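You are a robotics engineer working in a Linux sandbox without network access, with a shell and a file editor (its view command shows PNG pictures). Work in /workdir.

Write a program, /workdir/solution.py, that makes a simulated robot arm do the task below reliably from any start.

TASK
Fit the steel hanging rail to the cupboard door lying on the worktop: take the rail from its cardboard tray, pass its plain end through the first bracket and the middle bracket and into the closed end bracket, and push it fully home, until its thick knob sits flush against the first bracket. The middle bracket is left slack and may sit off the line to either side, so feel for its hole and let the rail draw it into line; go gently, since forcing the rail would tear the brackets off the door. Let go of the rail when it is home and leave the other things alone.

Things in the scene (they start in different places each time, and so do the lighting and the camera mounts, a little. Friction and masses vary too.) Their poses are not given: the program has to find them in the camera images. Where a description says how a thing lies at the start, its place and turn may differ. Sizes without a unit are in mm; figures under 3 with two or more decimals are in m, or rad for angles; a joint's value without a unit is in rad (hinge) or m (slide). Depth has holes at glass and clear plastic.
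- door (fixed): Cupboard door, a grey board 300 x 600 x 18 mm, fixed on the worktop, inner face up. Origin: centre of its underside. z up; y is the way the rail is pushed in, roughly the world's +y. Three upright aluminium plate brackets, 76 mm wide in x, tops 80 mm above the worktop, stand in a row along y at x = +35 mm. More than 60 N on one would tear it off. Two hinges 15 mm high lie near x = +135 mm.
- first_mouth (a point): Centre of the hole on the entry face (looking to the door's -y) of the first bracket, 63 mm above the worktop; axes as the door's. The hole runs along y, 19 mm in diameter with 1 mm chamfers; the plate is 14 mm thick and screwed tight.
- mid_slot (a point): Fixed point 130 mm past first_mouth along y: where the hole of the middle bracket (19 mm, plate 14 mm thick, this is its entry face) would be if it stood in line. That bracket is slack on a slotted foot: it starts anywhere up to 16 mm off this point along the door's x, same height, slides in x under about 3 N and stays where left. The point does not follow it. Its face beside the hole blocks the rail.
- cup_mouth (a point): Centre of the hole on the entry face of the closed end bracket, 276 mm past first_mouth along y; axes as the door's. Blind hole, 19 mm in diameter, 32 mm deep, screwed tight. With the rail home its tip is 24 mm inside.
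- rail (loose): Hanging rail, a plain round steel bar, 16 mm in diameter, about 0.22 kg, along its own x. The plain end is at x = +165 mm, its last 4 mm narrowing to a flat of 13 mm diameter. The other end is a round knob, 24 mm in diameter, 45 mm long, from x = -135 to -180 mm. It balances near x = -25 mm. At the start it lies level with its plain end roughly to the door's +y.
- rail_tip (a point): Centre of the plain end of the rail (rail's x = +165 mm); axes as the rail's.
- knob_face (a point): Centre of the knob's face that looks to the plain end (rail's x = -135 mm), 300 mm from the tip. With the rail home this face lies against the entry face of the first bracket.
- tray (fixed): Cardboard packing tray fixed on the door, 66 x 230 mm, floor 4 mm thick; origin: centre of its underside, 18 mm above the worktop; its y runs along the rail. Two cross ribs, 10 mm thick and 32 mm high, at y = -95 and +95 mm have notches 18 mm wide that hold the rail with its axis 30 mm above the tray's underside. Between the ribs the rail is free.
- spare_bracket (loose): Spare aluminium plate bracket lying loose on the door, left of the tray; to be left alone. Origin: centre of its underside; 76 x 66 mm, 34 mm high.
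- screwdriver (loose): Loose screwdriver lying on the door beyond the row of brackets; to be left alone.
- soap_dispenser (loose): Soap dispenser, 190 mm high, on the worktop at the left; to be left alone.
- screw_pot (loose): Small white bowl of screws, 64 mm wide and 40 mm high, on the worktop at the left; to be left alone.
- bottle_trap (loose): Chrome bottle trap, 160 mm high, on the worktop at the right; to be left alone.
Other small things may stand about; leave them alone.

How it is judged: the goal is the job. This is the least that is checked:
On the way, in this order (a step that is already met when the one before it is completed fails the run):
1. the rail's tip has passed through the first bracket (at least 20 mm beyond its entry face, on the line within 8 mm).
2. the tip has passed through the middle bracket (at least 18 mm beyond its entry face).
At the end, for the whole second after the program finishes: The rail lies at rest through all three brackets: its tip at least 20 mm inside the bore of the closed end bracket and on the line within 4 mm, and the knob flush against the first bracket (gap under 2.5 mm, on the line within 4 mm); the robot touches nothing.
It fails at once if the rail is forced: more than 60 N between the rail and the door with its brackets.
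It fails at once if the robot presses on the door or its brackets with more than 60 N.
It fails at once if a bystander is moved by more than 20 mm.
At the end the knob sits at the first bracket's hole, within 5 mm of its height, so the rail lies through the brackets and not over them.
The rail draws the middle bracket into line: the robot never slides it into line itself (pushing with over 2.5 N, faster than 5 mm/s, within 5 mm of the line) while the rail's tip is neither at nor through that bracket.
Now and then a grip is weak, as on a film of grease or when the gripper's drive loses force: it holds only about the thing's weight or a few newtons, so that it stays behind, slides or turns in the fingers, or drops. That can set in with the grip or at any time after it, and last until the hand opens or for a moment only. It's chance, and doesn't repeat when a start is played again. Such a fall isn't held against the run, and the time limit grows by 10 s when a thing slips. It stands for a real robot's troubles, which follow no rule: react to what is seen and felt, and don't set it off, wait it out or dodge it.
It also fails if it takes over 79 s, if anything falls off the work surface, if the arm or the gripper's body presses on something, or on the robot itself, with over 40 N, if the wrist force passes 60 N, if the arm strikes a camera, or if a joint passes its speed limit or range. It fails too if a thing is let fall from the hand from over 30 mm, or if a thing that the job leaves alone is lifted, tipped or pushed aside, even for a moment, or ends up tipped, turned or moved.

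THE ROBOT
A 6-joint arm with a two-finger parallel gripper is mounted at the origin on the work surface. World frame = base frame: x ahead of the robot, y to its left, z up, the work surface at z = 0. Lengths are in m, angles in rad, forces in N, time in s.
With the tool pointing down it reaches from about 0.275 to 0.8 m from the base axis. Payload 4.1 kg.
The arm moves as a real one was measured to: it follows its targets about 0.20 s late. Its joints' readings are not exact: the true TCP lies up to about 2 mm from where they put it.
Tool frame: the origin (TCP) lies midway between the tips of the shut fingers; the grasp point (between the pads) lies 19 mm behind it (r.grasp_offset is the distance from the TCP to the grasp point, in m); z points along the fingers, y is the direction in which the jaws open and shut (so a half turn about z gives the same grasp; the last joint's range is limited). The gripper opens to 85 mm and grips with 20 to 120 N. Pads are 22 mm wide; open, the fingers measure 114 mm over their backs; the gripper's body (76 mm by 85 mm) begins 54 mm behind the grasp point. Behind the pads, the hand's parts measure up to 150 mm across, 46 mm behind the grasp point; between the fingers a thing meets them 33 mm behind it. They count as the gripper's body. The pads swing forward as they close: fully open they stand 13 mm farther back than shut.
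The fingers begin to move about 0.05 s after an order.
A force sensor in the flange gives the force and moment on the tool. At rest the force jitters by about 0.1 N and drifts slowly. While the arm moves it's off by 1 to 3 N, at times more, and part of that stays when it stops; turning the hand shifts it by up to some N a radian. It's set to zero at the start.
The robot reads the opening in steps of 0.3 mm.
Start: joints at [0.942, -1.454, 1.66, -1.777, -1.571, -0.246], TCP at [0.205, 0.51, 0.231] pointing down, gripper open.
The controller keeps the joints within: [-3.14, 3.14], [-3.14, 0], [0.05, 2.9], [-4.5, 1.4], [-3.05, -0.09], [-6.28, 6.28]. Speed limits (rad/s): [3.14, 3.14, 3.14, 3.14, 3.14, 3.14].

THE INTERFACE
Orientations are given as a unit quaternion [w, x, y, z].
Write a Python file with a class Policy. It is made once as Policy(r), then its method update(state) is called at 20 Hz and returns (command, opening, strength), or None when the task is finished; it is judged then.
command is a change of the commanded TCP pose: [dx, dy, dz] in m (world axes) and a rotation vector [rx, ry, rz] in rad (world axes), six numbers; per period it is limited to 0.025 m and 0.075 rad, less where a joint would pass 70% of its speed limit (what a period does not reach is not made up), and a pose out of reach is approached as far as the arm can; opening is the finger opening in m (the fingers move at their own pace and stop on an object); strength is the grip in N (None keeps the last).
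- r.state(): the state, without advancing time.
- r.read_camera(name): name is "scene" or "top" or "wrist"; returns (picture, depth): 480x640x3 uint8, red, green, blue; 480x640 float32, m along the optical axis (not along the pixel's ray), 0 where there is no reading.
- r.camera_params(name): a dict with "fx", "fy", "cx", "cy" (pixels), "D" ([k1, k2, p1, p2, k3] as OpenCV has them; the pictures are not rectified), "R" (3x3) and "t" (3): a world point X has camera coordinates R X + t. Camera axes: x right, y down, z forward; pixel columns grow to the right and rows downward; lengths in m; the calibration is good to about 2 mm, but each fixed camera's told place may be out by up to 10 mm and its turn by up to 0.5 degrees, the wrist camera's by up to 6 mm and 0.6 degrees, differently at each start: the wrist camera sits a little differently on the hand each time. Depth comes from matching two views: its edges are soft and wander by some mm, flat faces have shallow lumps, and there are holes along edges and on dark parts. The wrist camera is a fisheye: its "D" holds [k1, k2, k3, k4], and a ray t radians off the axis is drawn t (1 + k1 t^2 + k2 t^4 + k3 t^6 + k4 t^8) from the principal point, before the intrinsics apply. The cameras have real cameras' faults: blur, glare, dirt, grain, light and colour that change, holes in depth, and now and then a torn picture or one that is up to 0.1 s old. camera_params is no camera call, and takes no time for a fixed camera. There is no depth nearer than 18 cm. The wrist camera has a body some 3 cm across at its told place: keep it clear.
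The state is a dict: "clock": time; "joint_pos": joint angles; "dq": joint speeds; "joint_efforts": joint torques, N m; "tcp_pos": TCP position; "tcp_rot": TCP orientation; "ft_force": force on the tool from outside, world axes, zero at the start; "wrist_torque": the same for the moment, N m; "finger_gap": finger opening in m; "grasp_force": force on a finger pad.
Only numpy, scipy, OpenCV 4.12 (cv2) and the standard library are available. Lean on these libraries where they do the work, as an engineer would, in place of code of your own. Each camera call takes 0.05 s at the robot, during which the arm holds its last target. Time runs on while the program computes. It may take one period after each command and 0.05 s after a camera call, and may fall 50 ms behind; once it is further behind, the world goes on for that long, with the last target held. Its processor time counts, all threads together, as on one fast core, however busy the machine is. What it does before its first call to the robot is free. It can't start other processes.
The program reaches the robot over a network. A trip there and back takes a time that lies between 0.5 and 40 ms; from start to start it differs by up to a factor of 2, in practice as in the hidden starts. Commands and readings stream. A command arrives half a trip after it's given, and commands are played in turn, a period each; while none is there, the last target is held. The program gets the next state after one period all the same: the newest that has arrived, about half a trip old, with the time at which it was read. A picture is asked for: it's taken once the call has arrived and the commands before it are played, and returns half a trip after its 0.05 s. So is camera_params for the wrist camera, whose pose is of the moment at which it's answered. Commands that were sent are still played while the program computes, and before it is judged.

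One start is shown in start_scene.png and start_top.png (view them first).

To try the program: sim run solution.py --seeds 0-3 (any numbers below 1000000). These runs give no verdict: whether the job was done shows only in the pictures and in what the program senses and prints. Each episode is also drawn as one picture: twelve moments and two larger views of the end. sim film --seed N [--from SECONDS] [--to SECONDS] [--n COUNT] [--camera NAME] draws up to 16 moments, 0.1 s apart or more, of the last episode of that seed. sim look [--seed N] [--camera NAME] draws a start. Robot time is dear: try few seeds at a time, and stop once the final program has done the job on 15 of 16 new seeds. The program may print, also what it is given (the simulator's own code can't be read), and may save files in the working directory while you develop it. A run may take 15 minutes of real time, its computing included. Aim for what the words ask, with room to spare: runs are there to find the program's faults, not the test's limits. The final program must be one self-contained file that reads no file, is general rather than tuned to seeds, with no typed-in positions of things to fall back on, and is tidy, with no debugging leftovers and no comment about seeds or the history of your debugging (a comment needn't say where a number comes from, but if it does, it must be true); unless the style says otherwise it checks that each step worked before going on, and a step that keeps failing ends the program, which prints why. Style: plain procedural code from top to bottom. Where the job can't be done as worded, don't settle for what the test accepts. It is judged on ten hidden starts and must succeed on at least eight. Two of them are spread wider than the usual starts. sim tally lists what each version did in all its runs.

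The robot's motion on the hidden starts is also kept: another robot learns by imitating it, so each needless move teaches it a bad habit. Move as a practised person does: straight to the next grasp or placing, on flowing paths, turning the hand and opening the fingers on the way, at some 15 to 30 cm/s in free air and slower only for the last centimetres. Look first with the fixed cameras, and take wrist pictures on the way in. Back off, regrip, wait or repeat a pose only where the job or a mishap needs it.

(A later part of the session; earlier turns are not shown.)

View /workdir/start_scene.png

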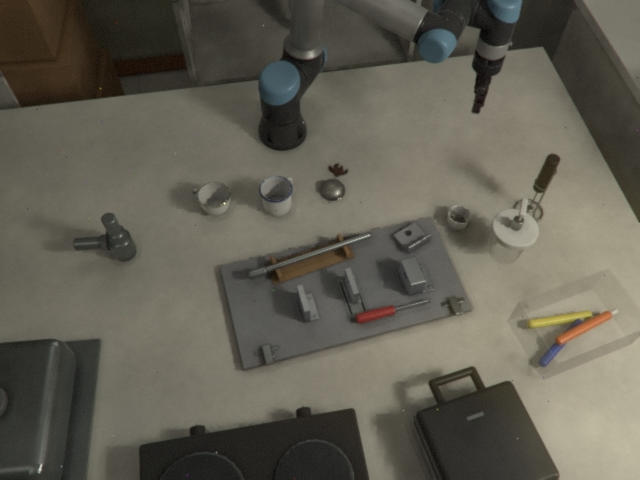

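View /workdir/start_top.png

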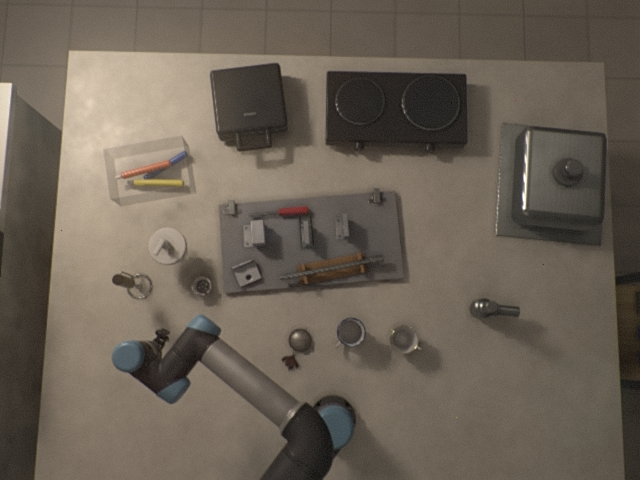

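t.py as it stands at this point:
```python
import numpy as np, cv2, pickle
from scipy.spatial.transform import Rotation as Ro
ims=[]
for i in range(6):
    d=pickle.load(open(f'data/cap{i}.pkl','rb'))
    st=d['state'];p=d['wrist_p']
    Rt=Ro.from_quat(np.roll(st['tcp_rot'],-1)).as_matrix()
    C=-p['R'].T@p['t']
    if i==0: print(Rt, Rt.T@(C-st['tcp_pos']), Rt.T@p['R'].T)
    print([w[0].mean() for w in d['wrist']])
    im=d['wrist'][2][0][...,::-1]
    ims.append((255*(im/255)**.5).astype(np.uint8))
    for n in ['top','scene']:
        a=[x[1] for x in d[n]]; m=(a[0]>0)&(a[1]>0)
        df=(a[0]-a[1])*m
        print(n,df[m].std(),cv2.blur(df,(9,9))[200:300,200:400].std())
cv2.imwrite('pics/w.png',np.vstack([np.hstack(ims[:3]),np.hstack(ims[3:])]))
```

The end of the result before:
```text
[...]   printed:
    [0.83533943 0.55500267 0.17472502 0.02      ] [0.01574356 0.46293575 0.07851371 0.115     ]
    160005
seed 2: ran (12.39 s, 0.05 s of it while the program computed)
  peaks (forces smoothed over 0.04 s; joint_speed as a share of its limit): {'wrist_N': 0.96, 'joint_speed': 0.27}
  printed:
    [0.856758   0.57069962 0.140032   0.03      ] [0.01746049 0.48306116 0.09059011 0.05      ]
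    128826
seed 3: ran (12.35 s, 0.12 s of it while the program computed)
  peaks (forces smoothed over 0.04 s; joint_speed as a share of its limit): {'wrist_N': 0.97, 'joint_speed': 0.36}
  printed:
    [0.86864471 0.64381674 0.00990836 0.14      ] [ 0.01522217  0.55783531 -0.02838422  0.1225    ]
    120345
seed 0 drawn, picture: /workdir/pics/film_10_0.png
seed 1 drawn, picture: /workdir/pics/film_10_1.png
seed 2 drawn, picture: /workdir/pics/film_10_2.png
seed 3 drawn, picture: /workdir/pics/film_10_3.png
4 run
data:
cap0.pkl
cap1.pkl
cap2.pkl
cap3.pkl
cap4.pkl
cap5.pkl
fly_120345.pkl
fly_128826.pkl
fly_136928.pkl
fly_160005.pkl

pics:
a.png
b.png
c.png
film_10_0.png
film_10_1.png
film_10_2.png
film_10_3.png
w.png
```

```bash
cd /workdir/data; i=0; for k in 136928 160005 128826 120345; do mv fly_$k.pkl fly$i.pkl; i=$((i+1)); done; cd ..; cat > t.py <<'E'
import numpy as np, cv2, pickle
def rays(p):
    v,u=np.mgrid[:480,:640]
    n=cv2.fisheye.undistortPoints(np.stack([u,v],-1).reshape(-1,1,2).astype(float),np.array([[p['fx'],0,p['cx']],[0,p['fy'],p['cy']],[0,0,1]]),p['D']).reshape(480,640,2)
    return np.dstack([n,np.ones((480,640))])
for i in range(4):
    d,a,log,pics=pickle.load(open(f'data/fly{i}.pkl','rb'))
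    ims=[];hs=[]
    for tag,(im,dep),p,s0,s1,s2 in pics:
        if i==0:print(tag,s0['clock'],s1['clock'],s2['clock'])
        if tag!='still':continue
        ims.append((255*(im[...,::-1]/255)**.5).astype(np.uint8))
        W=(rays(p)*dep[...,None]-p['t'])@p['R']
        h=cv2.applyColorMap(np.clip((W[...,2]+.01)/.1*255,0,255).astype(np.uint8),cv2.COLORMAP_TURBO);h[dep==0]=0;hs.append(h)
    cv2.imwrite(f'pics/f{i}.png',np.vstack([np.hstack(ims[:3]),np.hstack(hs[:3]),np.hstack(ims[3:]),np.hstack(hs[3:])]))
E
python3 t.py
```

View /workdir/pics/f0.png

View /workdir/pics/f1.png

```text
start 0.0 0.0583 0.0667
look 2.65 2.7167 2.725
look 3.125 3.1917 3.2
still 3.75 3.8167 3.825
look 4.175 4.2333 4.2417
look 4.6417 4.7 4.7083
still 5.2583 5.3167 5.325
look 5.675 5.7417 5.75
look 6.15 6.2167 6.225
still 6.775 6.8417 6.85
look 7.2 7.2667 7.275
look 7.675 7.7333 7.7417
still 8.2917 8.35 8.3583
still 9.8583 9.925 9.9333
still 10.9333 11.0 11.0083
```

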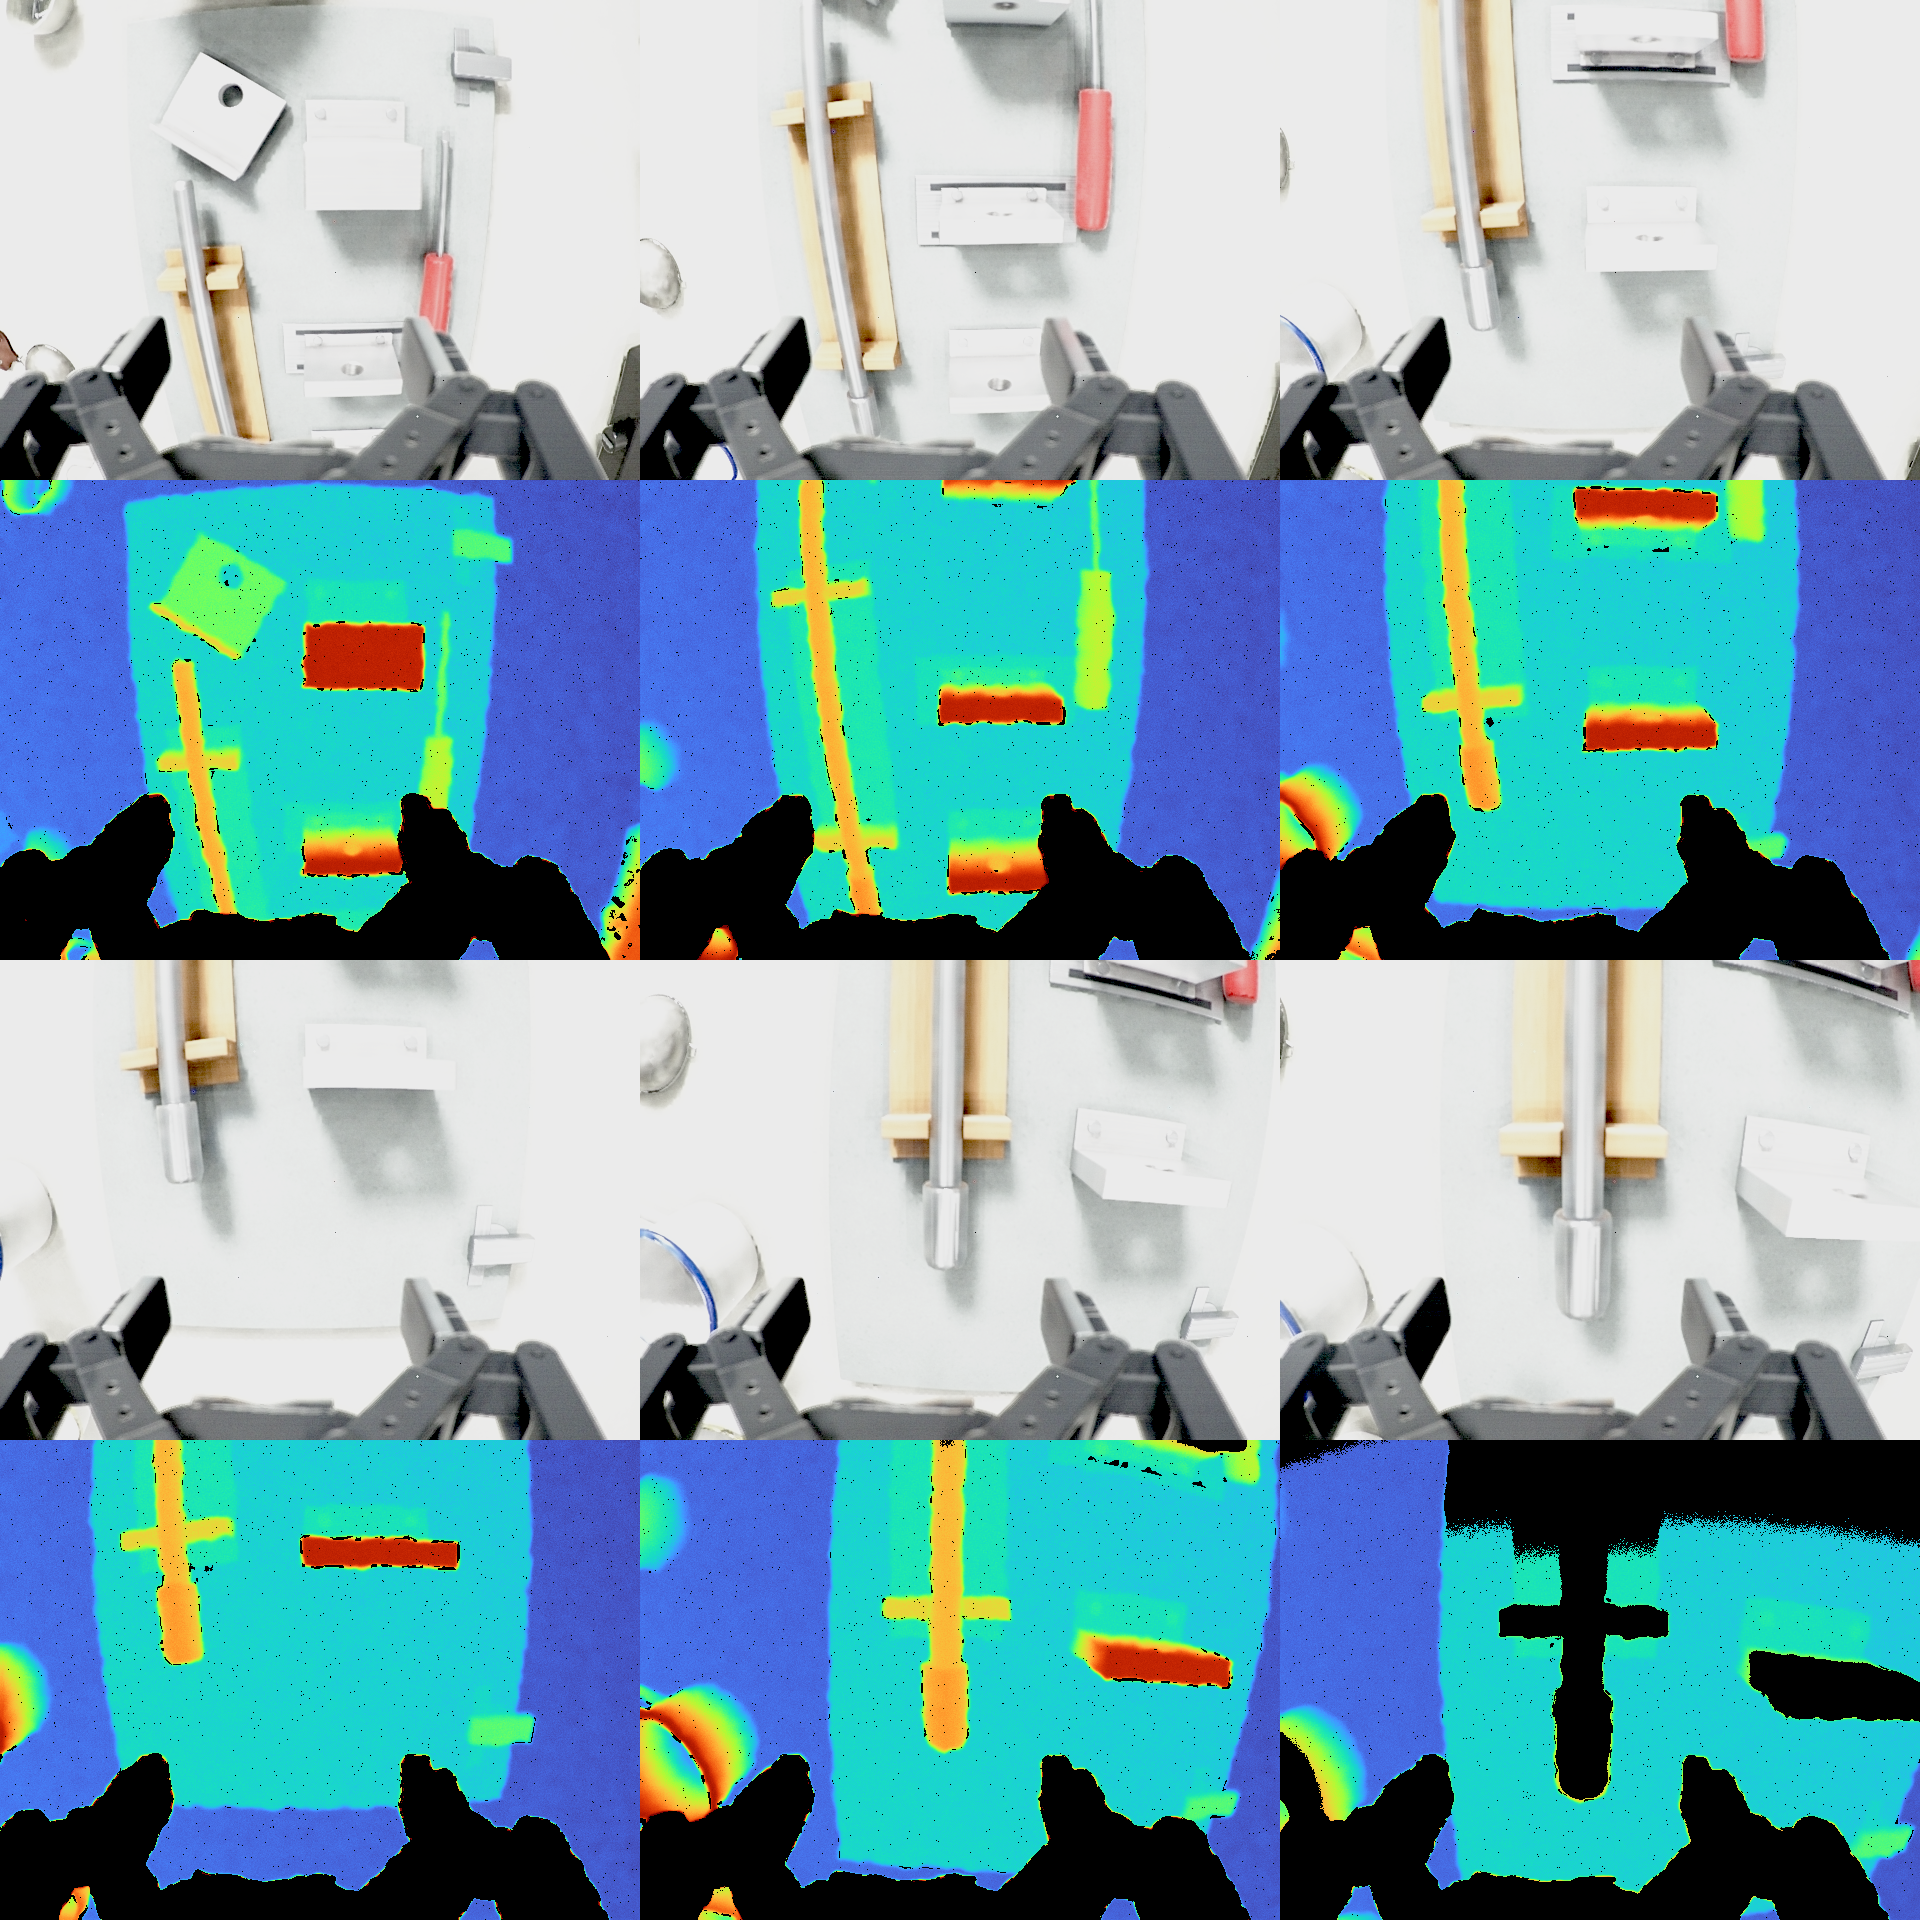

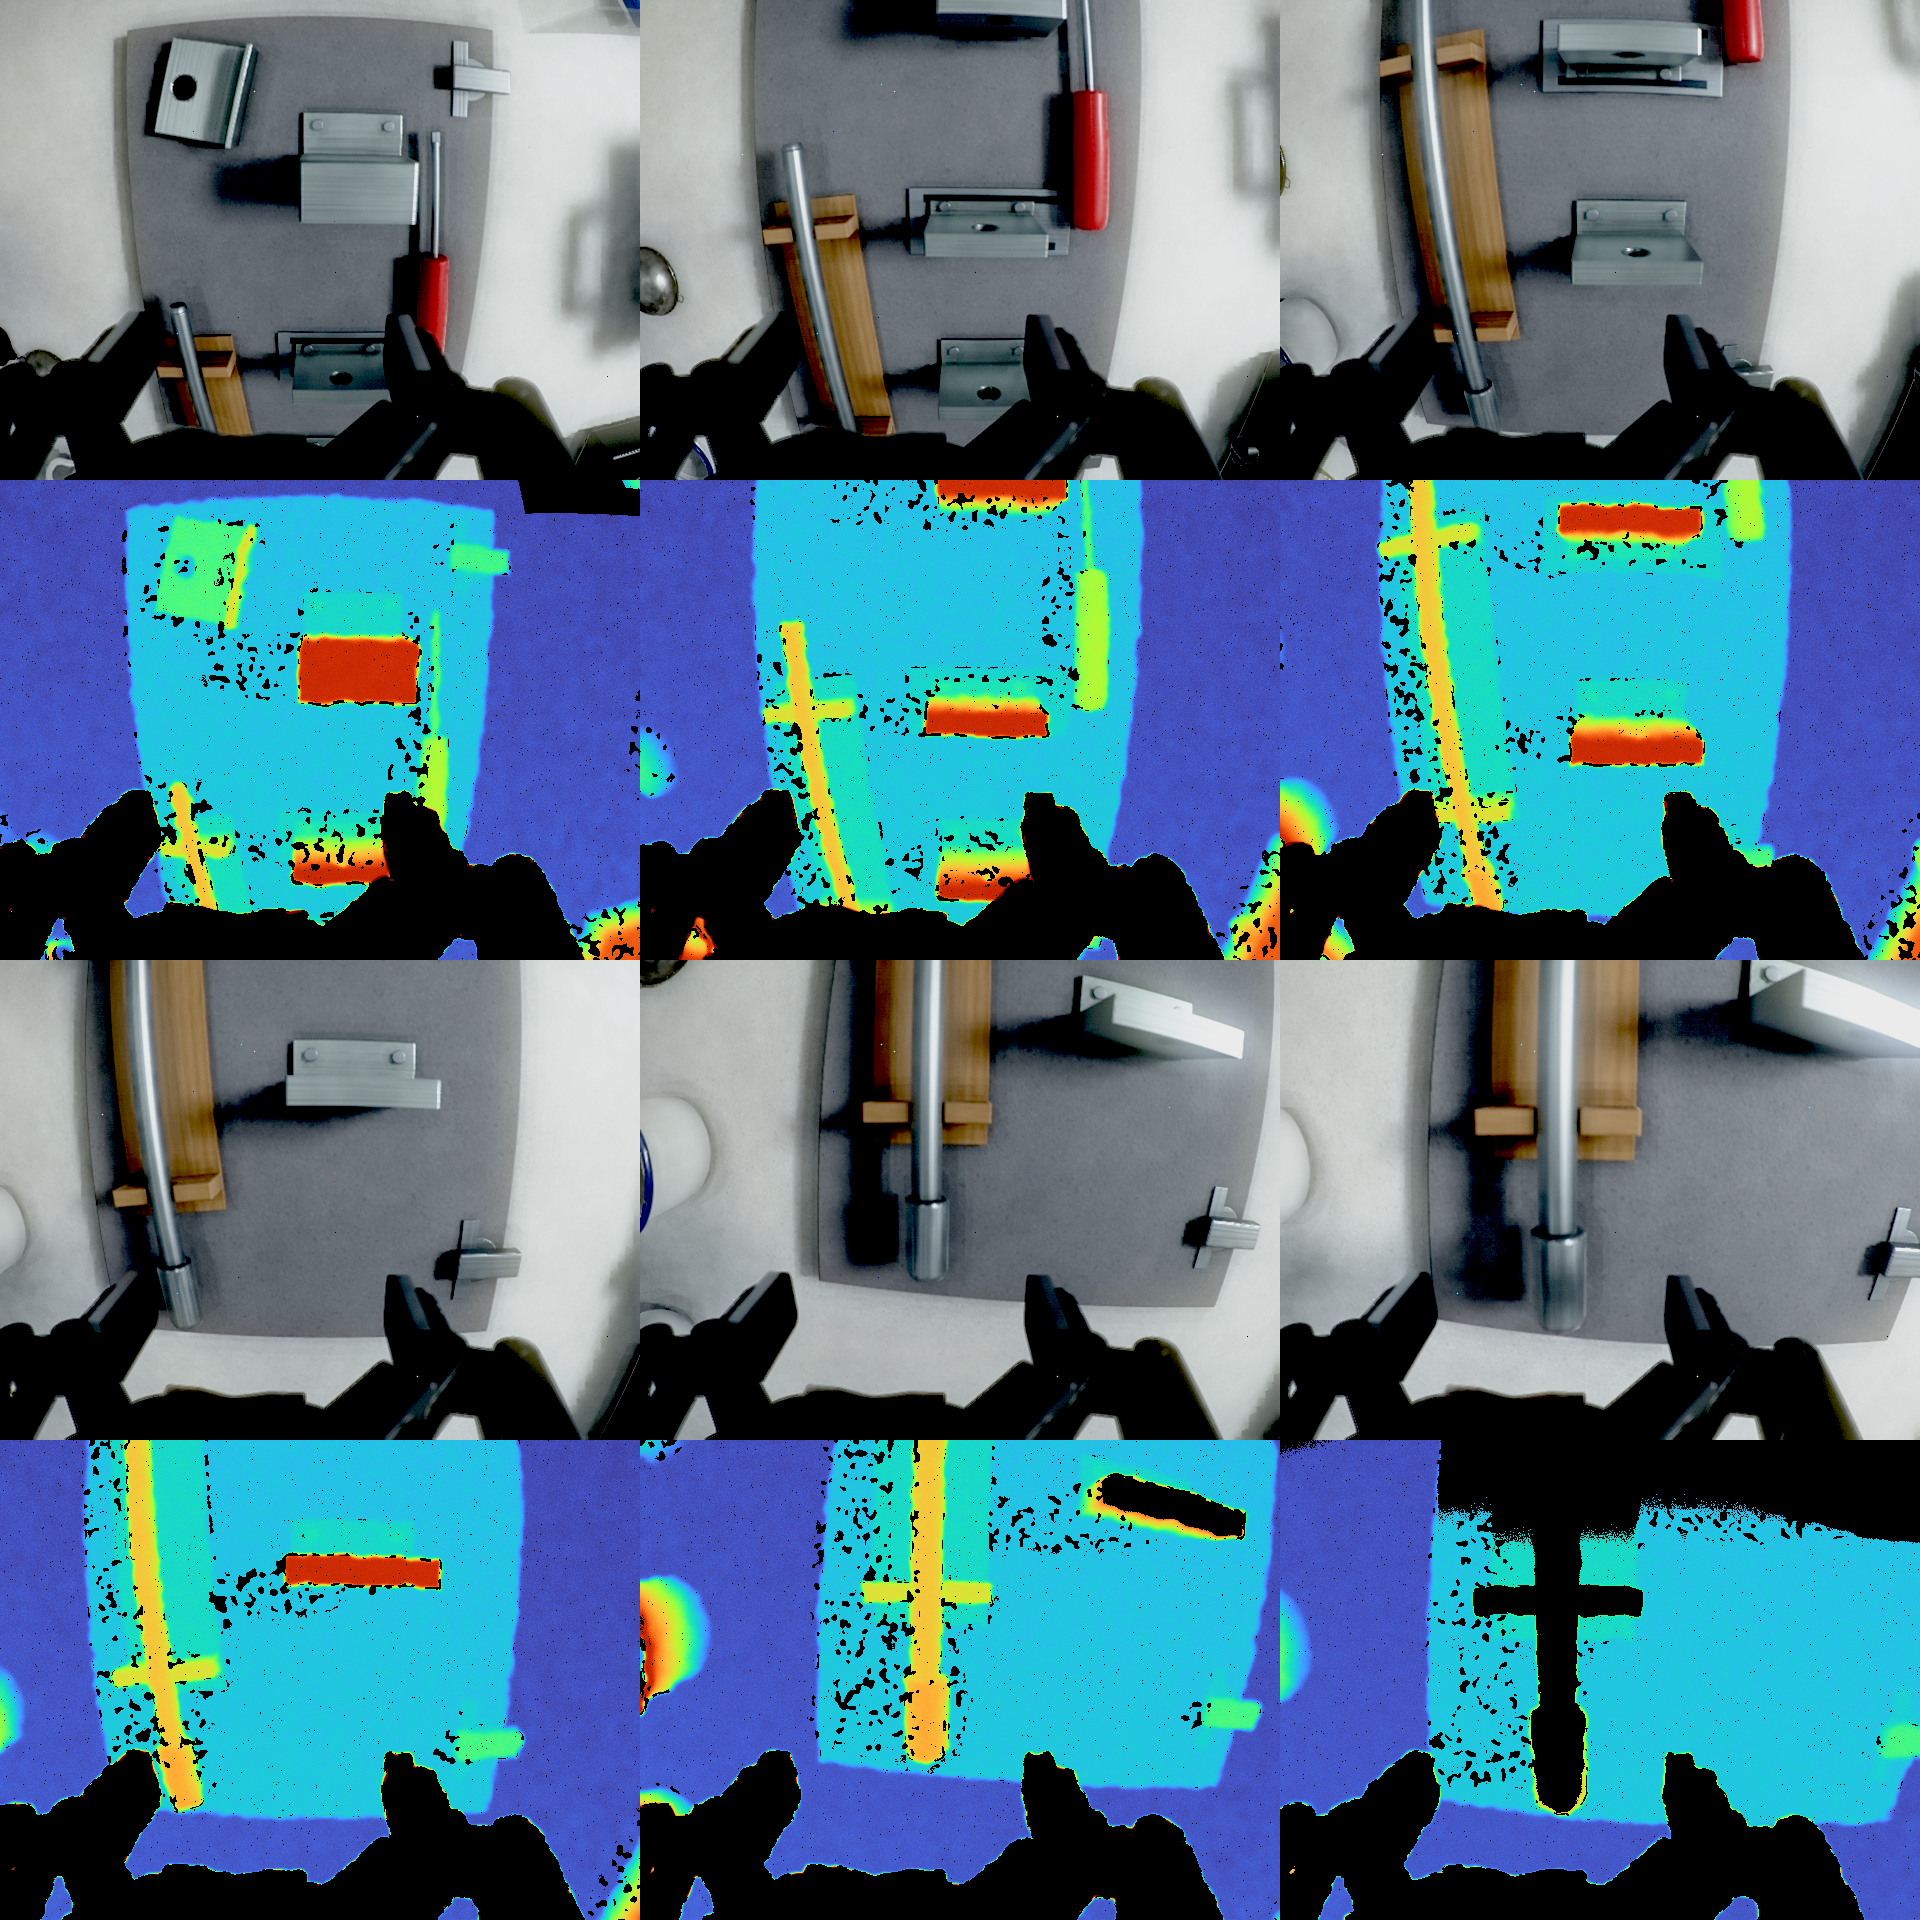

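```bash
cd /workdir; cat > an.py <<'E'
import numpy as np, cv2, pickle,time
from scipy.spatial.transform import Rotation as Ro
def rays(p):
    v,u=np.mgrid[:480,:640]
    n=cv2.fisheye.undistortPoints(np.stack([u,v],-1).reshape(-1,1,2).astype(float),np.array([[p['fx'],0,p['cx']],[0,p['fy'],p['cy']],[0,0,1]]),p['D']).reshape(480,640,2)
    return np.dstack([n,np.ones((480,640))])
Q=lambda s:Ro.from_quat(np.roll(s['tcp_rot'],-1)).as_matrix()
for i in range(4):
    d,a,log,pics=pickle.load(open(f'data/fly{i}.pkl','rb'))
    _,_,p,s0,_,_=pics[0];RY=rays(p);Rt=Q(s0);Rtc=Rt.T@p['R'].T;ttc=Rt.T@(-p['R'].T@p['t']-s0['tcp_pos'])
    Rd=Ro.from_euler('z',d[3]).as_matrix();M=np.r_[d[1:3],0]+Rd@[.035,-.115,0]
    print('seed',i)
    for tag,(im,dep),p,s0,s1,s2 in pics[1:-1]:
        R=Rd.T@Q(s0)@Rtc;C=Rd.T@(s0['tcp_pos']+Q(s0)@ttc-M);v=Rd.T@(s1['tcp_pos']-s0['tcp_pos'])/(s1['clock']-s0['clock'])
        W=C+(RY*dep[...,None])@R.T
        S=W[::4,::4][dep[::4,::4]>0];S=S[(abs(S[:,0]+.035)<.135)&(abs(S[:,1]-.115)<.28)];A=np.c_[S[:,:2]-C[:2],np.ones(len(S))];c=np.array([0,0,np.percentile(S[:,2],35)])
        for tol in(.006,.003,.0015,.0015):
            m=abs(S[:,2]-A@c)<tol;c=np.linalg.lstsq(A[m],S[m,2],rcond=None)[0]
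        res=(S[:,2]-A@c)[m].std()
        L=Ro.from_rotvec([-c[1],c[0],0]).as_matrix();R=L@R;C=C+[0,0,.018-c[2]]
        ray=RY@R.T;W=C+ray*dep[...,None]
        out=''
        for y in(.007,.137,.296):
            k=(dep>0)&(W[...,2]>.072)&(abs(W[...,0])<.07)&(abs(W[...,1]-y)<.045)
            if k.sum()<800: out+=' '*36;continue
            P=W[k];zt=np.median(P[:,2]);P=C+ray[k]*((.08-C[2])/ray[k][:,2])[:,None]
            lo,hi=np.percentile(P[:,:2],[2,98],axis=0)
            out+='| %6.1f %6.1f w%4.1f t%4.1f z%4.1f  '%(*((lo+hi)*500),*((hi-lo)*1e3/.96),zt*1e3)
        # fingers
        z=cv2.medianBlur((dep==0).astype(np.uint8),5)
        print('%5s C %4.0f %4.0f v %4.0f %4.0f %4.0f tilt %5.1f %5.1f z %4.1f r%.2f'%(tag,*(C[:2]*1e3),*(v*1e3),*(c*1e3),res*1e3),out)
E
python3 an.py
```

```bash
cd /workdir; cat > t.py <<'E'
import numpy as np, cv2, pickle
rows=[]
for i in range(4):
    d,a,log,pics=pickle.load(open(f'data/fly{i}.pkl','rb'))
    m=np.mean([p[1][1]==0 for p in pics[1:9]],0)
    im=(255*(pics[0][1][0][...,::-1]/255)**.5).astype(np.uint8)
    r=[]
    for sl in(np.s_[290:390,100:200],np.s_[290:390,370:470]):
        b=cv2.resize(im[sl],None,fx=4,fy=4,interpolation=cv2.INTER_CUBIC)
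        mm=cv2.resize(m[sl],None,fx=4,fy=4,interpolation=cv2.INTER_CUBIC)
        cs,_=cv2.findContours((mm>.55).astype(np.uint8),cv2.RETR_LIST,cv2.CHAIN_APPROX_NONE);cv2.drawContours(b,cs,-1,(0,0,255),1)
        r.append(b)
    rows.append(np.hstack(r))
cv2.imwrite('pics/a.png',np.vstack([np.hstack(rows[:2]),np.hstack(rows[2:])]))
E
python3 t.py
```

View /workdir/pics/a.png

```text
seed 0
 look C  -26  321 v    4   -2    0 tilt  -5.9  -4.9 z 19.4 r0.68                                     |    2.1  130.9 w74.6 t18.4 z78.9  |    4.3  286.8 w73.6 t39.0 z79.7  
 look C  -26  321 v    0   -0    0 tilt  -6.4  -4.7 z 19.4 r0.68                                     |    2.4  131.2 w72.7 t18.7 z78.9  |    4.4  286.4 w73.6 t38.9 z79.8  
still C  -26  321 v    0    0    0 tilt  -6.6  -4.5 z 19.4 r0.68                                     |    2.4  131.8 w73.8 t18.4 z78.9  |    4.5  286.4 w73.5 t39.2 z79.7  
 look C  -26  305 v    2 -161  -24 tilt  -6.4  -4.8 z 19.5 r0.68                                     |    1.4  132.6 w72.7 t18.7 z78.9  |    4.5  287.1 w73.5 t38.1 z79.7  
 look C  -25  222 v   -1 -171  -27 tilt  -7.4  -4.8 z 19.6 r0.68 |    1.3    3.4 w65.6 t20.1 z78.9  |    1.4  130.3 w72.5 t16.1 z79.3  |    3.9  281.6 w73.8 t32.1 z79.8  
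still C  -26  191 v    0   -1    1 tilt  -7.6  -4.6 z 19.4 r0.69 |    4.3    0.8 w70.7 t19.4 z79.2  |    1.6  128.1 w72.9 t14.9 z79.3                                      
 look C  -26  176 v    1 -150  -25 tilt  -7.9  -4.3 z 19.5 r0.67 |    4.0   -7.4 w69.1 t38.7 z79.2  |    1.7  128.9 w73.3 t14.1 z79.4                                      
 look C  -25  100 v   -1 -155  -26 tilt  -8.7  -3.2 z 19.7 r0.64 |    6.1   -0.3 w72.4 t16.1 z79.3  |    1.4  126.4 w73.5 t13.7 z79.3                                      
still C  -26   71 v    0   -1   -0 tilt  -8.7  -2.6 z 19.5 r0.66 |    5.7   -2.5 w72.9 t14.9 z79.4  |    0.8  124.0 w73.0 t14.4 z79.2                                      
 look C  -26   61 v    1 -100  -25 tilt  -8.0  -3.2 z 19.7 r0.66 |    5.5   -1.8 w72.5 t15.2 z79.4  |    1.3  122.8 w74.0 t11.3 z79.1                                      
 look C  -25   11 v   -1 -105  -27 tilt  -7.7  -4.3 z 19.5 r0.64 |    5.1   -2.6 w73.6 t12.9 z79.5                                                                          
still C  -26   -9 v    0   -0   -0 tilt  -7.5  -5.0 z 19.2 r0.65 |    5.5   -3.9 w74.7 t12.1 z79.6                                                                          
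still C -104   35 v   -0    0    0 tilt  -7.5  -4.3 z 19.3 r0.64 |    3.3   -2.5 w76.3 t14.3 z79.4                                                                          
seed 1
 look C  -26  321 v    3   -2   -0 tilt  -0.5  -4.9 z 16.6 r0.67                                     |   -8.6  120.1 w74.0 t20.6 z79.6  |   -0.0  277.1 w74.3 t39.8 z80.1  
 look C  -26  321 v   -0   -0   -1 tilt  -0.7  -4.9 z 16.6 r0.67                                     |   -7.8  120.8 w75.4 t21.0 z79.5  |   -0.3  277.1 w75.1 t38.9 z80.1  
still C  -26  321 v    0   -0    0 tilt  -0.1  -5.2 z 16.6 r0.69                                     |   -8.3  122.0 w75.1 t23.5 z79.3  |   -0.5  277.1 w74.8 t39.5 z80.1  
 look C  -26  305 v    2 -163  -25 tilt  -0.1  -5.2 z 16.7 r0.68                                     |   -9.4  122.3 w74.0 t20.6 z79.6  |   -0.7  277.6 w73.7 t38.7 z80.2  
 look C  -25  222 v   -1 -168  -26 tilt  -1.3  -5.8 z 16.8 r0.68                                     |   -8.9  120.7 w73.5 t16.6 z79.6  |   -0.3  277.2 w74.4 t39.9 z80.2  
still C  -26  191 v   -0   -0    1 tilt  -1.3  -5.7 z 16.6 r0.67 |   -6.8   -8.3 w66.0 t21.0 z79.4  |   -8.7  118.5 w72.8 t14.6 z79.7  |   -0.4  260.1 w73.8 t12.4 z79.9  
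 look C  -26  176 v    2 -150  -24 tilt  -1.7  -5.8 z 16.8 r0.67 |   -7.8  -14.6 w65.5 t33.1 z79.6  |   -8.4  119.4 w73.1 t15.1 z79.7                                      
 look C  -25  100 v   -1 -155  -26 tilt  -2.5  -4.9 z 17.0 r0.66 |   -3.2   -9.5 w74.9 t17.2 z79.6  |   -9.7  118.1 w73.8 t13.2 z79.8                                      
still C  -26   71 v   -0   -1    0 tilt  -3.5  -4.0 z 17.0 r0.67 |   -3.2  -11.9 w74.6 t16.4 z79.6  |   -8.5  115.9 w73.5 t14.5 z79.5                                      
 look C  -26   61 v    1  -99  -25 tilt  -4.1  -3.9 z 17.1 r0.66 |   -3.1  -11.0 w73.8 t15.5 z79.7  |   -8.6  116.2 w73.9 t14.7 z79.6                                      
 look C  -25   10 v   -0 -104  -26 tilt  -3.2  -4.4 z 17.1 r0.64 |   -3.4  -11.9 w73.7 t13.6 z79.9                                                                          
still C  -26   -9 v    0   -1   -0 tilt  -3.8  -4.3 z 16.8 r0.65 |   -3.6  -13.1 w74.4 t12.9 z79.8                                                                          
still C -107  -56 v   -1   -1   -0 tilt  -2.7  -4.7 z 17.0 r0.65                                                                                                             
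seed 2
 look C  -26  321 v    3   -3   -1 tilt   6.7  -2.2 z 14.8 r0.68                                     |    1.1  121.7 w70.1 t20.9 z79.4  |   -6.6  279.1 w73.7 t39.3 z80.2  
 look C  -26  321 v   -0    0   -0 tilt   6.9  -2.6 z 14.7 r0.68                                     |    3.5  124.5 w74.2 t26.1 z79.4  |   -6.8  279.3 w73.6 t39.8 z80.1  
still C  -26  321 v   -0   -0   -0 tilt   6.3  -2.2 z 14.7 r0.68                                     |    1.4  121.9 w69.5 t19.7 z79.5  |   -6.3  279.1 w73.3 t39.9 z80.2  
 look C  -25  305 v    1 -162  -26 tilt   6.2  -2.7 z 14.8 r0.68                                     |    4.6  113.4 w75.3 t43.9 z79.5  |   -6.6  279.8 w74.0 t39.0 z80.2  
 look C  -25  222 v   -1 -168  -26 tilt   5.8  -3.7 z 14.9 r0.68 |  -12.5   -4.2 w63.8 t22.0 z79.0  |    4.1  108.4 w74.7 t46.5 z79.6  |   -6.2  278.8 w74.5 t38.5 z80.3  
still C  -26  191 v    0   -1    0 tilt   5.1  -3.0 z 14.8 r0.67 |   -8.1   -7.9 w73.0 t19.4 z79.3  |    3.8  120.4 w74.1 t15.8 z79.9  |   -5.6  260.9 w75.8 t10.2 z79.8  
 look C  -25  176 v    1 -149  -25 tilt   5.2  -2.6 z 15.0 r0.68 |   -7.0   -6.8 w73.8 t19.5 z79.4  |    4.1  121.3 w74.1 t15.1 z79.8                                      
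 look C  -25  100 v   -1 -157  -27 tilt   3.9  -1.3 z 15.2 r0.66 |   -6.5  -17.1 w74.0 t35.4 z79.7  |    4.8  119.7 w73.6 t13.6 z79.8                                      
still C  -26   71 v   -0   -1   -0 tilt   1.5   0.8 z 15.4 r0.70 |   -6.3  -10.3 w74.1 t15.8 z79.6  |    4.9  117.1 w74.4 t14.1 z79.5                                      
 look C  -26   61 v    1 -100  -25 tilt   0.8   1.4 z 15.6 r0.72 |   -6.2   -9.7 w73.4 t15.3 z79.6  |    4.8  117.8 w74.7 t15.2 z79.3                                      
 look C  -25   10 v   -1 -105  -27 tilt   4.9  -1.9 z 15.2 r0.65 |   -7.1   -9.8 w73.9 t13.9 z79.9                                                                          
still C  -26   -9 v    0   -0   -0 tilt   5.0  -1.8 z 14.9 r0.65 |   -6.9  -11.3 w74.6 t12.4 z79.9                                                                          
still C -108  -10 v   -0    0   -0 tilt   4.8  -1.7 z 15.1 r0.63                                                                                                             
seed 3
 look C  -26  322 v    4   -5    0 tilt  -3.2  -6.2 z 18.6 r0.68                                     |  -16.2  119.6 w72.8 t70.3 z79.1  |   -4.8  300.1 w73.6 t38.2 z80.0  
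 look C  -26  321 v    0    0    0 tilt  -3.8  -6.2 z 18.6 r0.69                                     |  -14.9  131.0 w74.3 t45.3 z79.2  |   -4.7  300.2 w73.9 t38.0 z80.0  
still C  -26  321 v    0   -0   -0 tilt  -3.2  -6.1 z 18.6 r0.68                                     |  -15.7  123.4 w73.3 t61.2 z79.3  |   -4.7  300.1 w73.3 t38.0 z80.0  
 look C  -26  305 v    1 -160  -25 tilt  -3.8  -6.1 z 18.8 r0.68                                     |   -9.6  131.9 w86.1 t45.4 z79.3  |   -4.9  301.6 w74.0 t37.8 z80.0  
 look C  -25  223 v   -1 -171  -27 tilt  -4.4  -6.2 z 18.9 r0.68 |   -7.9   16.5 w65.4 t19.6 z78.9  |  -16.6  144.4 w74.5 t15.5 z79.5  |   -4.6  288.9 w73.6 t18.3 z79.9  
still C  -26  191 v    0   -1    0 tilt  -4.6  -5.6 z 18.6 r0.68 |   -4.1   13.6 w74.9 t19.9 z79.5  |  -16.7  141.6 w74.4 t14.5 z79.6                                      
 look C  -26  176 v    1 -149  -25 tilt  -4.6  -5.4 z 18.8 r0.68 |   -5.6   14.6 w71.5 t19.1 z79.4  |  -16.1  142.6 w73.4 t14.0 z79.8                                      
 look C  -25  100 v   -1 -158  -25 tilt  -5.7  -4.3 z 18.9 r0.65 |   -4.2   13.5 w75.2 t16.6 z79.5  |  -16.7  140.8 w74.0 t14.4 z79.5                                      
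still C  -26   71 v   -0   -1    0 tilt  -6.0  -3.8 z 18.8 r0.67 |   -4.0   11.5 w73.1 t15.3 z79.5  |  -16.5  134.5 w73.1 t 7.6 z79.2                                      
 look C  -26   61 v    0  -98  -24 tilt  -5.3  -4.2 z 18.9 r0.66 |   -4.5   12.3 w73.4 t14.3 z79.6                                                                          
 look C  -25   11 v   -1 -104  -26 tilt  -4.5  -5.4 z 18.8 r0.66 |   -4.8   11.6 w74.6 t12.7 z79.7                                                                          
still C  -26   -9 v   -0   -1   -1 tilt  -4.2  -5.7 z 18.6 r0.66 |   -4.8   10.1 w73.3 t13.6 z79.9                                                                          
still C -112   10 v   -0    0    0 tilt  -4.8  -5.1 z 18.6 r0.64
```

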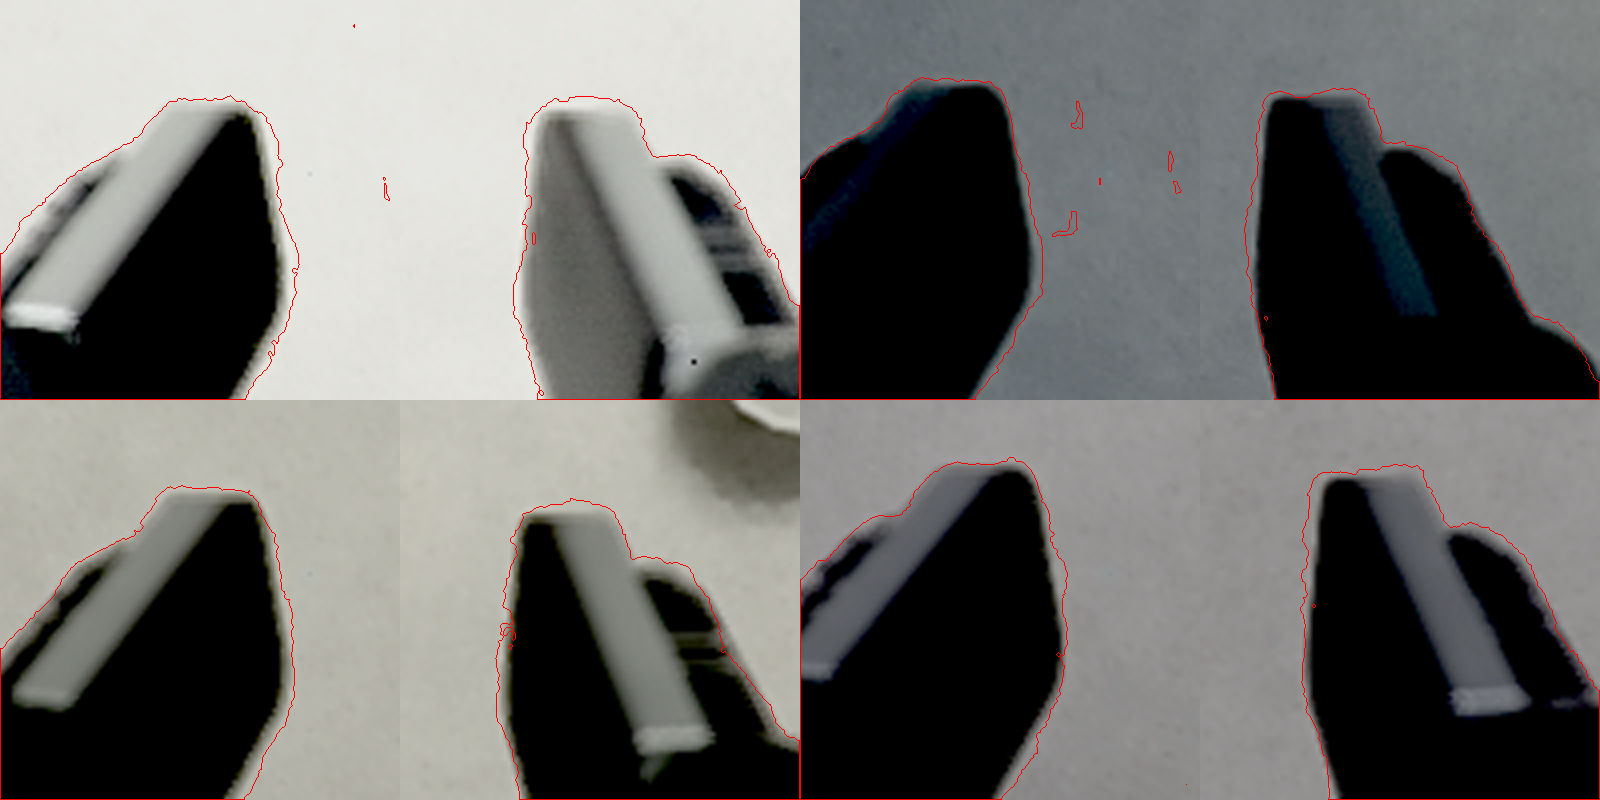

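```bash
cd /workdir; cat > t.py <<'E'
exec(open('an.py').read().split('for i in range')[0])
rows=[]
for i in (2,1):
    d,a,log,pics=pickle.load(open(f'data/fly{i}.pkl','rb'))
    r=[]
    for tag,(im,dep),p,s0,s1,s2 in [pics[k] for k in(3,9,12)]:
        dep=cv2.medianBlur(dep,5);W=(rays(p)*dep[...,None]-p['t'])@p['R']
        z=W[...,2];z=np.where(z>.009,z-.018,z);A=np.dstack([W[...,:2],np.ones((480,640))])
        c=np.array([0,0,np.median(z[dep>0])])
        for tol in(.006,.003,.0015,.001):
            m=(abs(z-A@c)<tol)&(dep>0);c=np.linalg.lstsq(A[m],z[m],rcond=None)[0]
        print(c[:2]*1e3)
        r.append(cv2.applyColorMap(np.clip((z-A@c)/.002*128+128,0,255).astype(np.uint8),cv2.COLORMAP_TURBO))
    rows.append(np.hstack(r))
cv2.imwrite('pics/a.png',np.vstack(rows))
d,a,log,pics=pickle.load(open(f'data/fly2.pkl','rb'))
for l in log[::4]:print(l[0],'%.2f'%l[1]['clock'],np.round((l[2]-l[1]['tcp_pos'])*1e3,2),np.round(l[1]['ft_force'],2),np.round(l[1]['wrist_torque'],3))
E
python3 t.py
```

View /workdir/pics/a.png

```text
[ 6.50123988 -2.23948717]
[ 5.70033308 -2.42644937]
[ 5.38225134 -2.34020701]
[-0.39160017 -5.20448785]
[-1.4895066  -5.43153081]
[-1.65771902 -5.4540868 ]
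 0.00 [0. 0. 0.] [0. 0. 0.] [-0.     0.002  0.001]
fly 0.56 [ 8.89 -5.9  -0.81] [-0.32  0.27  0.2 ] [ 0.025  0.042 -0.012]
fly 0.76 [ 24.45 -16.28  -2.2 ] [-0.57 -0.02 -0.11] [ 0.048  0.05  -0.01 ]
fly 0.96 [ 37.53 -25.23  -3.36] [-0.79  0.48  1.34] [ 0.033  0.051 -0.006]
fly 1.16 [ 46.52 -31.65  -4.23] [-0.96 -0.09  0.49] [0.018 0.038 0.004]
fly 1.36 [ 51.4  -35.22  -4.61] [-0.77 -0.3  -1.64] [ 0.009  0.02  -0.   ]
fly 1.56 [ 52.1  -35.9   -4.71] [-0.17  1.49 -0.77] [-0.001  0.002 -0.007]
fly 1.76 [ 48.58 -33.52  -4.44] [ 0.96 -0.95 -0.55] [-0.011 -0.011  0.011]
fly 1.96 [ 40.82 -28.14  -3.76] [-0.57  0.37  0.28] [-0.031 -0.036  0.02 ]
fly 2.16 [ 28.77 -19.79  -2.69] [0.51 0.61 0.06] [-0.036 -0.037  0.008]
fly 2.36 [12.47 -8.54 -1.13] [ 0.46  0.55 -0.2 ] [-0.064 -0.064  0.004]
look 2.56 [ 2.08 -1.42 -0.13] [ 0.27  0.7  -0.16] [-0.017 -0.017  0.021]
look 2.83 [ 0.12 -0.09  0.01] [0.09 0.77 0.12] [ 0.007 -0.011  0.021]
look 3.03 [-0.01 -0.   -0.02] [0.07 0.58 0.02] [0.005 0.01  0.003]
look 3.31 [-0.03 -0.01 -0.06] [0.3  0.49 0.03] [ 0.001 -0.01   0.014]
look 3.51 [-0.02 -0.01 -0.04] [0.3  0.62 0.17] [-0.011 -0.008 -0.004]
look 3.71 [-0.01 -0.   -0.04] [0.12 0.87 0.23] [-0.02   0.001  0.007]
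look 3.98 [ 0.15 -5.5  -0.84] [0.24 0.85 0.21] [0.016 0.002 0.014]
look 4.17 [  0.86 -31.05  -4.78] [-1.2   1.8   0.46] [ 0.108  0.    -0.001]
look 4.45 [  0.84 -38.45  -5.99] [0.36 2.56 0.15] [0.088 0.019 0.022]
look 4.65 [  0.57 -35.39  -5.5 ] [ 0.37 -0.17  0.63] [-0.056  0.005  0.009]
look 4.92 [-0.07 -5.48 -0.92] [-0.14  0.03 -0.1 ] [-0.085 -0.013  0.018]
look 5.12 [-0.02 -0.78 -0.13] [ 0.44  0.55 -0.23] [-0.018  0.007  0.006]
look 5.33 [-0.01 -0.12 -0.03] [0.33 0.77 0.15] [-0.005  0.015  0.017]
look 5.60 [  0.47 -16.68  -2.81] [0.08 2.05 0.29] [0.084 0.002 0.021]
look 5.88 [  0.55 -26.23  -4.38] [ 0.51 -1.06  0.13] [-0.139 -0.015  0.009]
look 6.08 [  0.79 -37.91  -6.36] [-0.69  1.3   1.01] [0.024 0.001 0.006]
look 6.34 [  0.09 -12.71  -2.14] [ 0.14  0.62 -0.43] [-0.134 -0.006  0.019]
look 6.54 [ 0.   -2.09 -0.34] [0.46 0.32 0.02] [-0.054  0.002  0.009]
look 6.74 [-0.   -0.29 -0.05] [ 0.28  0.86 -0.11] [-0.021  0.019  0.01 ]
look 7.02 [ 0.08 -3.41 -0.85] [0.36 0.91 0.19] [0.004 0.012 0.016]
look 7.22 [  0.51 -19.13  -4.83] [0.05 1.67 0.23] [0.048 0.004 0.015]
look 7.49 [  0.58 -23.71  -5.96] [0.3  1.43 0.27] [0.051 0.004 0.01 ]
look 7.69 [  0.45 -21.87  -5.49] [ 0.01  0.42 -0.44] [-0.007  0.004  0.011]
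look 7.97 [ 0.04 -3.4  -0.86] [0.27 0.1  0.28] [-0.052  0.002  0.013]
look 8.17 [-0.   -0.49 -0.12] [0.34 0.61 0.24] [-0.017  0.003  0.002]
look 8.37 [-0.02 -0.05 -0.04] [0.08 1.04 0.23] [-0.012  0.     0.016]
still 8.64 [-7.51 -0.37 -1.84] [0.93 0.13 0.19] [-0.    -0.036  0.005]
still 8.84 [-18.24  -0.9   -4.5 ] [0.54 0.33 0.81] [-0.005 -0.038  0.002]
still 9.04 [-23.12  -1.1   -5.77] [0.45 0.37 0.2 ] [-0.004 -0.003  0.006]
still 9.24 [-20.46  -0.91  -5.17] [ 0.87  0.98 -0.72] [0.005 0.026 0.007]
still 9.44 [-10.05  -0.44  -2.59] [0.79 0.37 0.23] [-0.003  0.06   0.004]
still 9.64 [-1.8  -0.07 -0.52] [0.72 0.28 0.51] [-0.01   0.028  0.008]
still 9.84 [-0.27  0.02 -0.1 ] [0.4  0.53 0.26] [-0.003  0.008  0.016]
still 10.12 [-0.06  0.01 -5.13] [0.6  0.46 0.01] [0.001 0.022 0.019]
still 10.32 [ -0.24   0.11 -23.62] [0.66 0.34 0.18] [-0.007  0.008 -0.002]
still 10.52 [ -0.25   0.1  -17.75] [ 0.55  1.   -0.07] [-0.002 -0.013  0.001]
still 10.72 [-0.01  0.01 -3.21] [ 0.88  1.31 -0.04] [-0.01  -0.002  0.016]
still 10.92 [-0.02 -0.01 -0.47] [0.25 0.15 0.32] [-0.005 -0.001  0.013]
```

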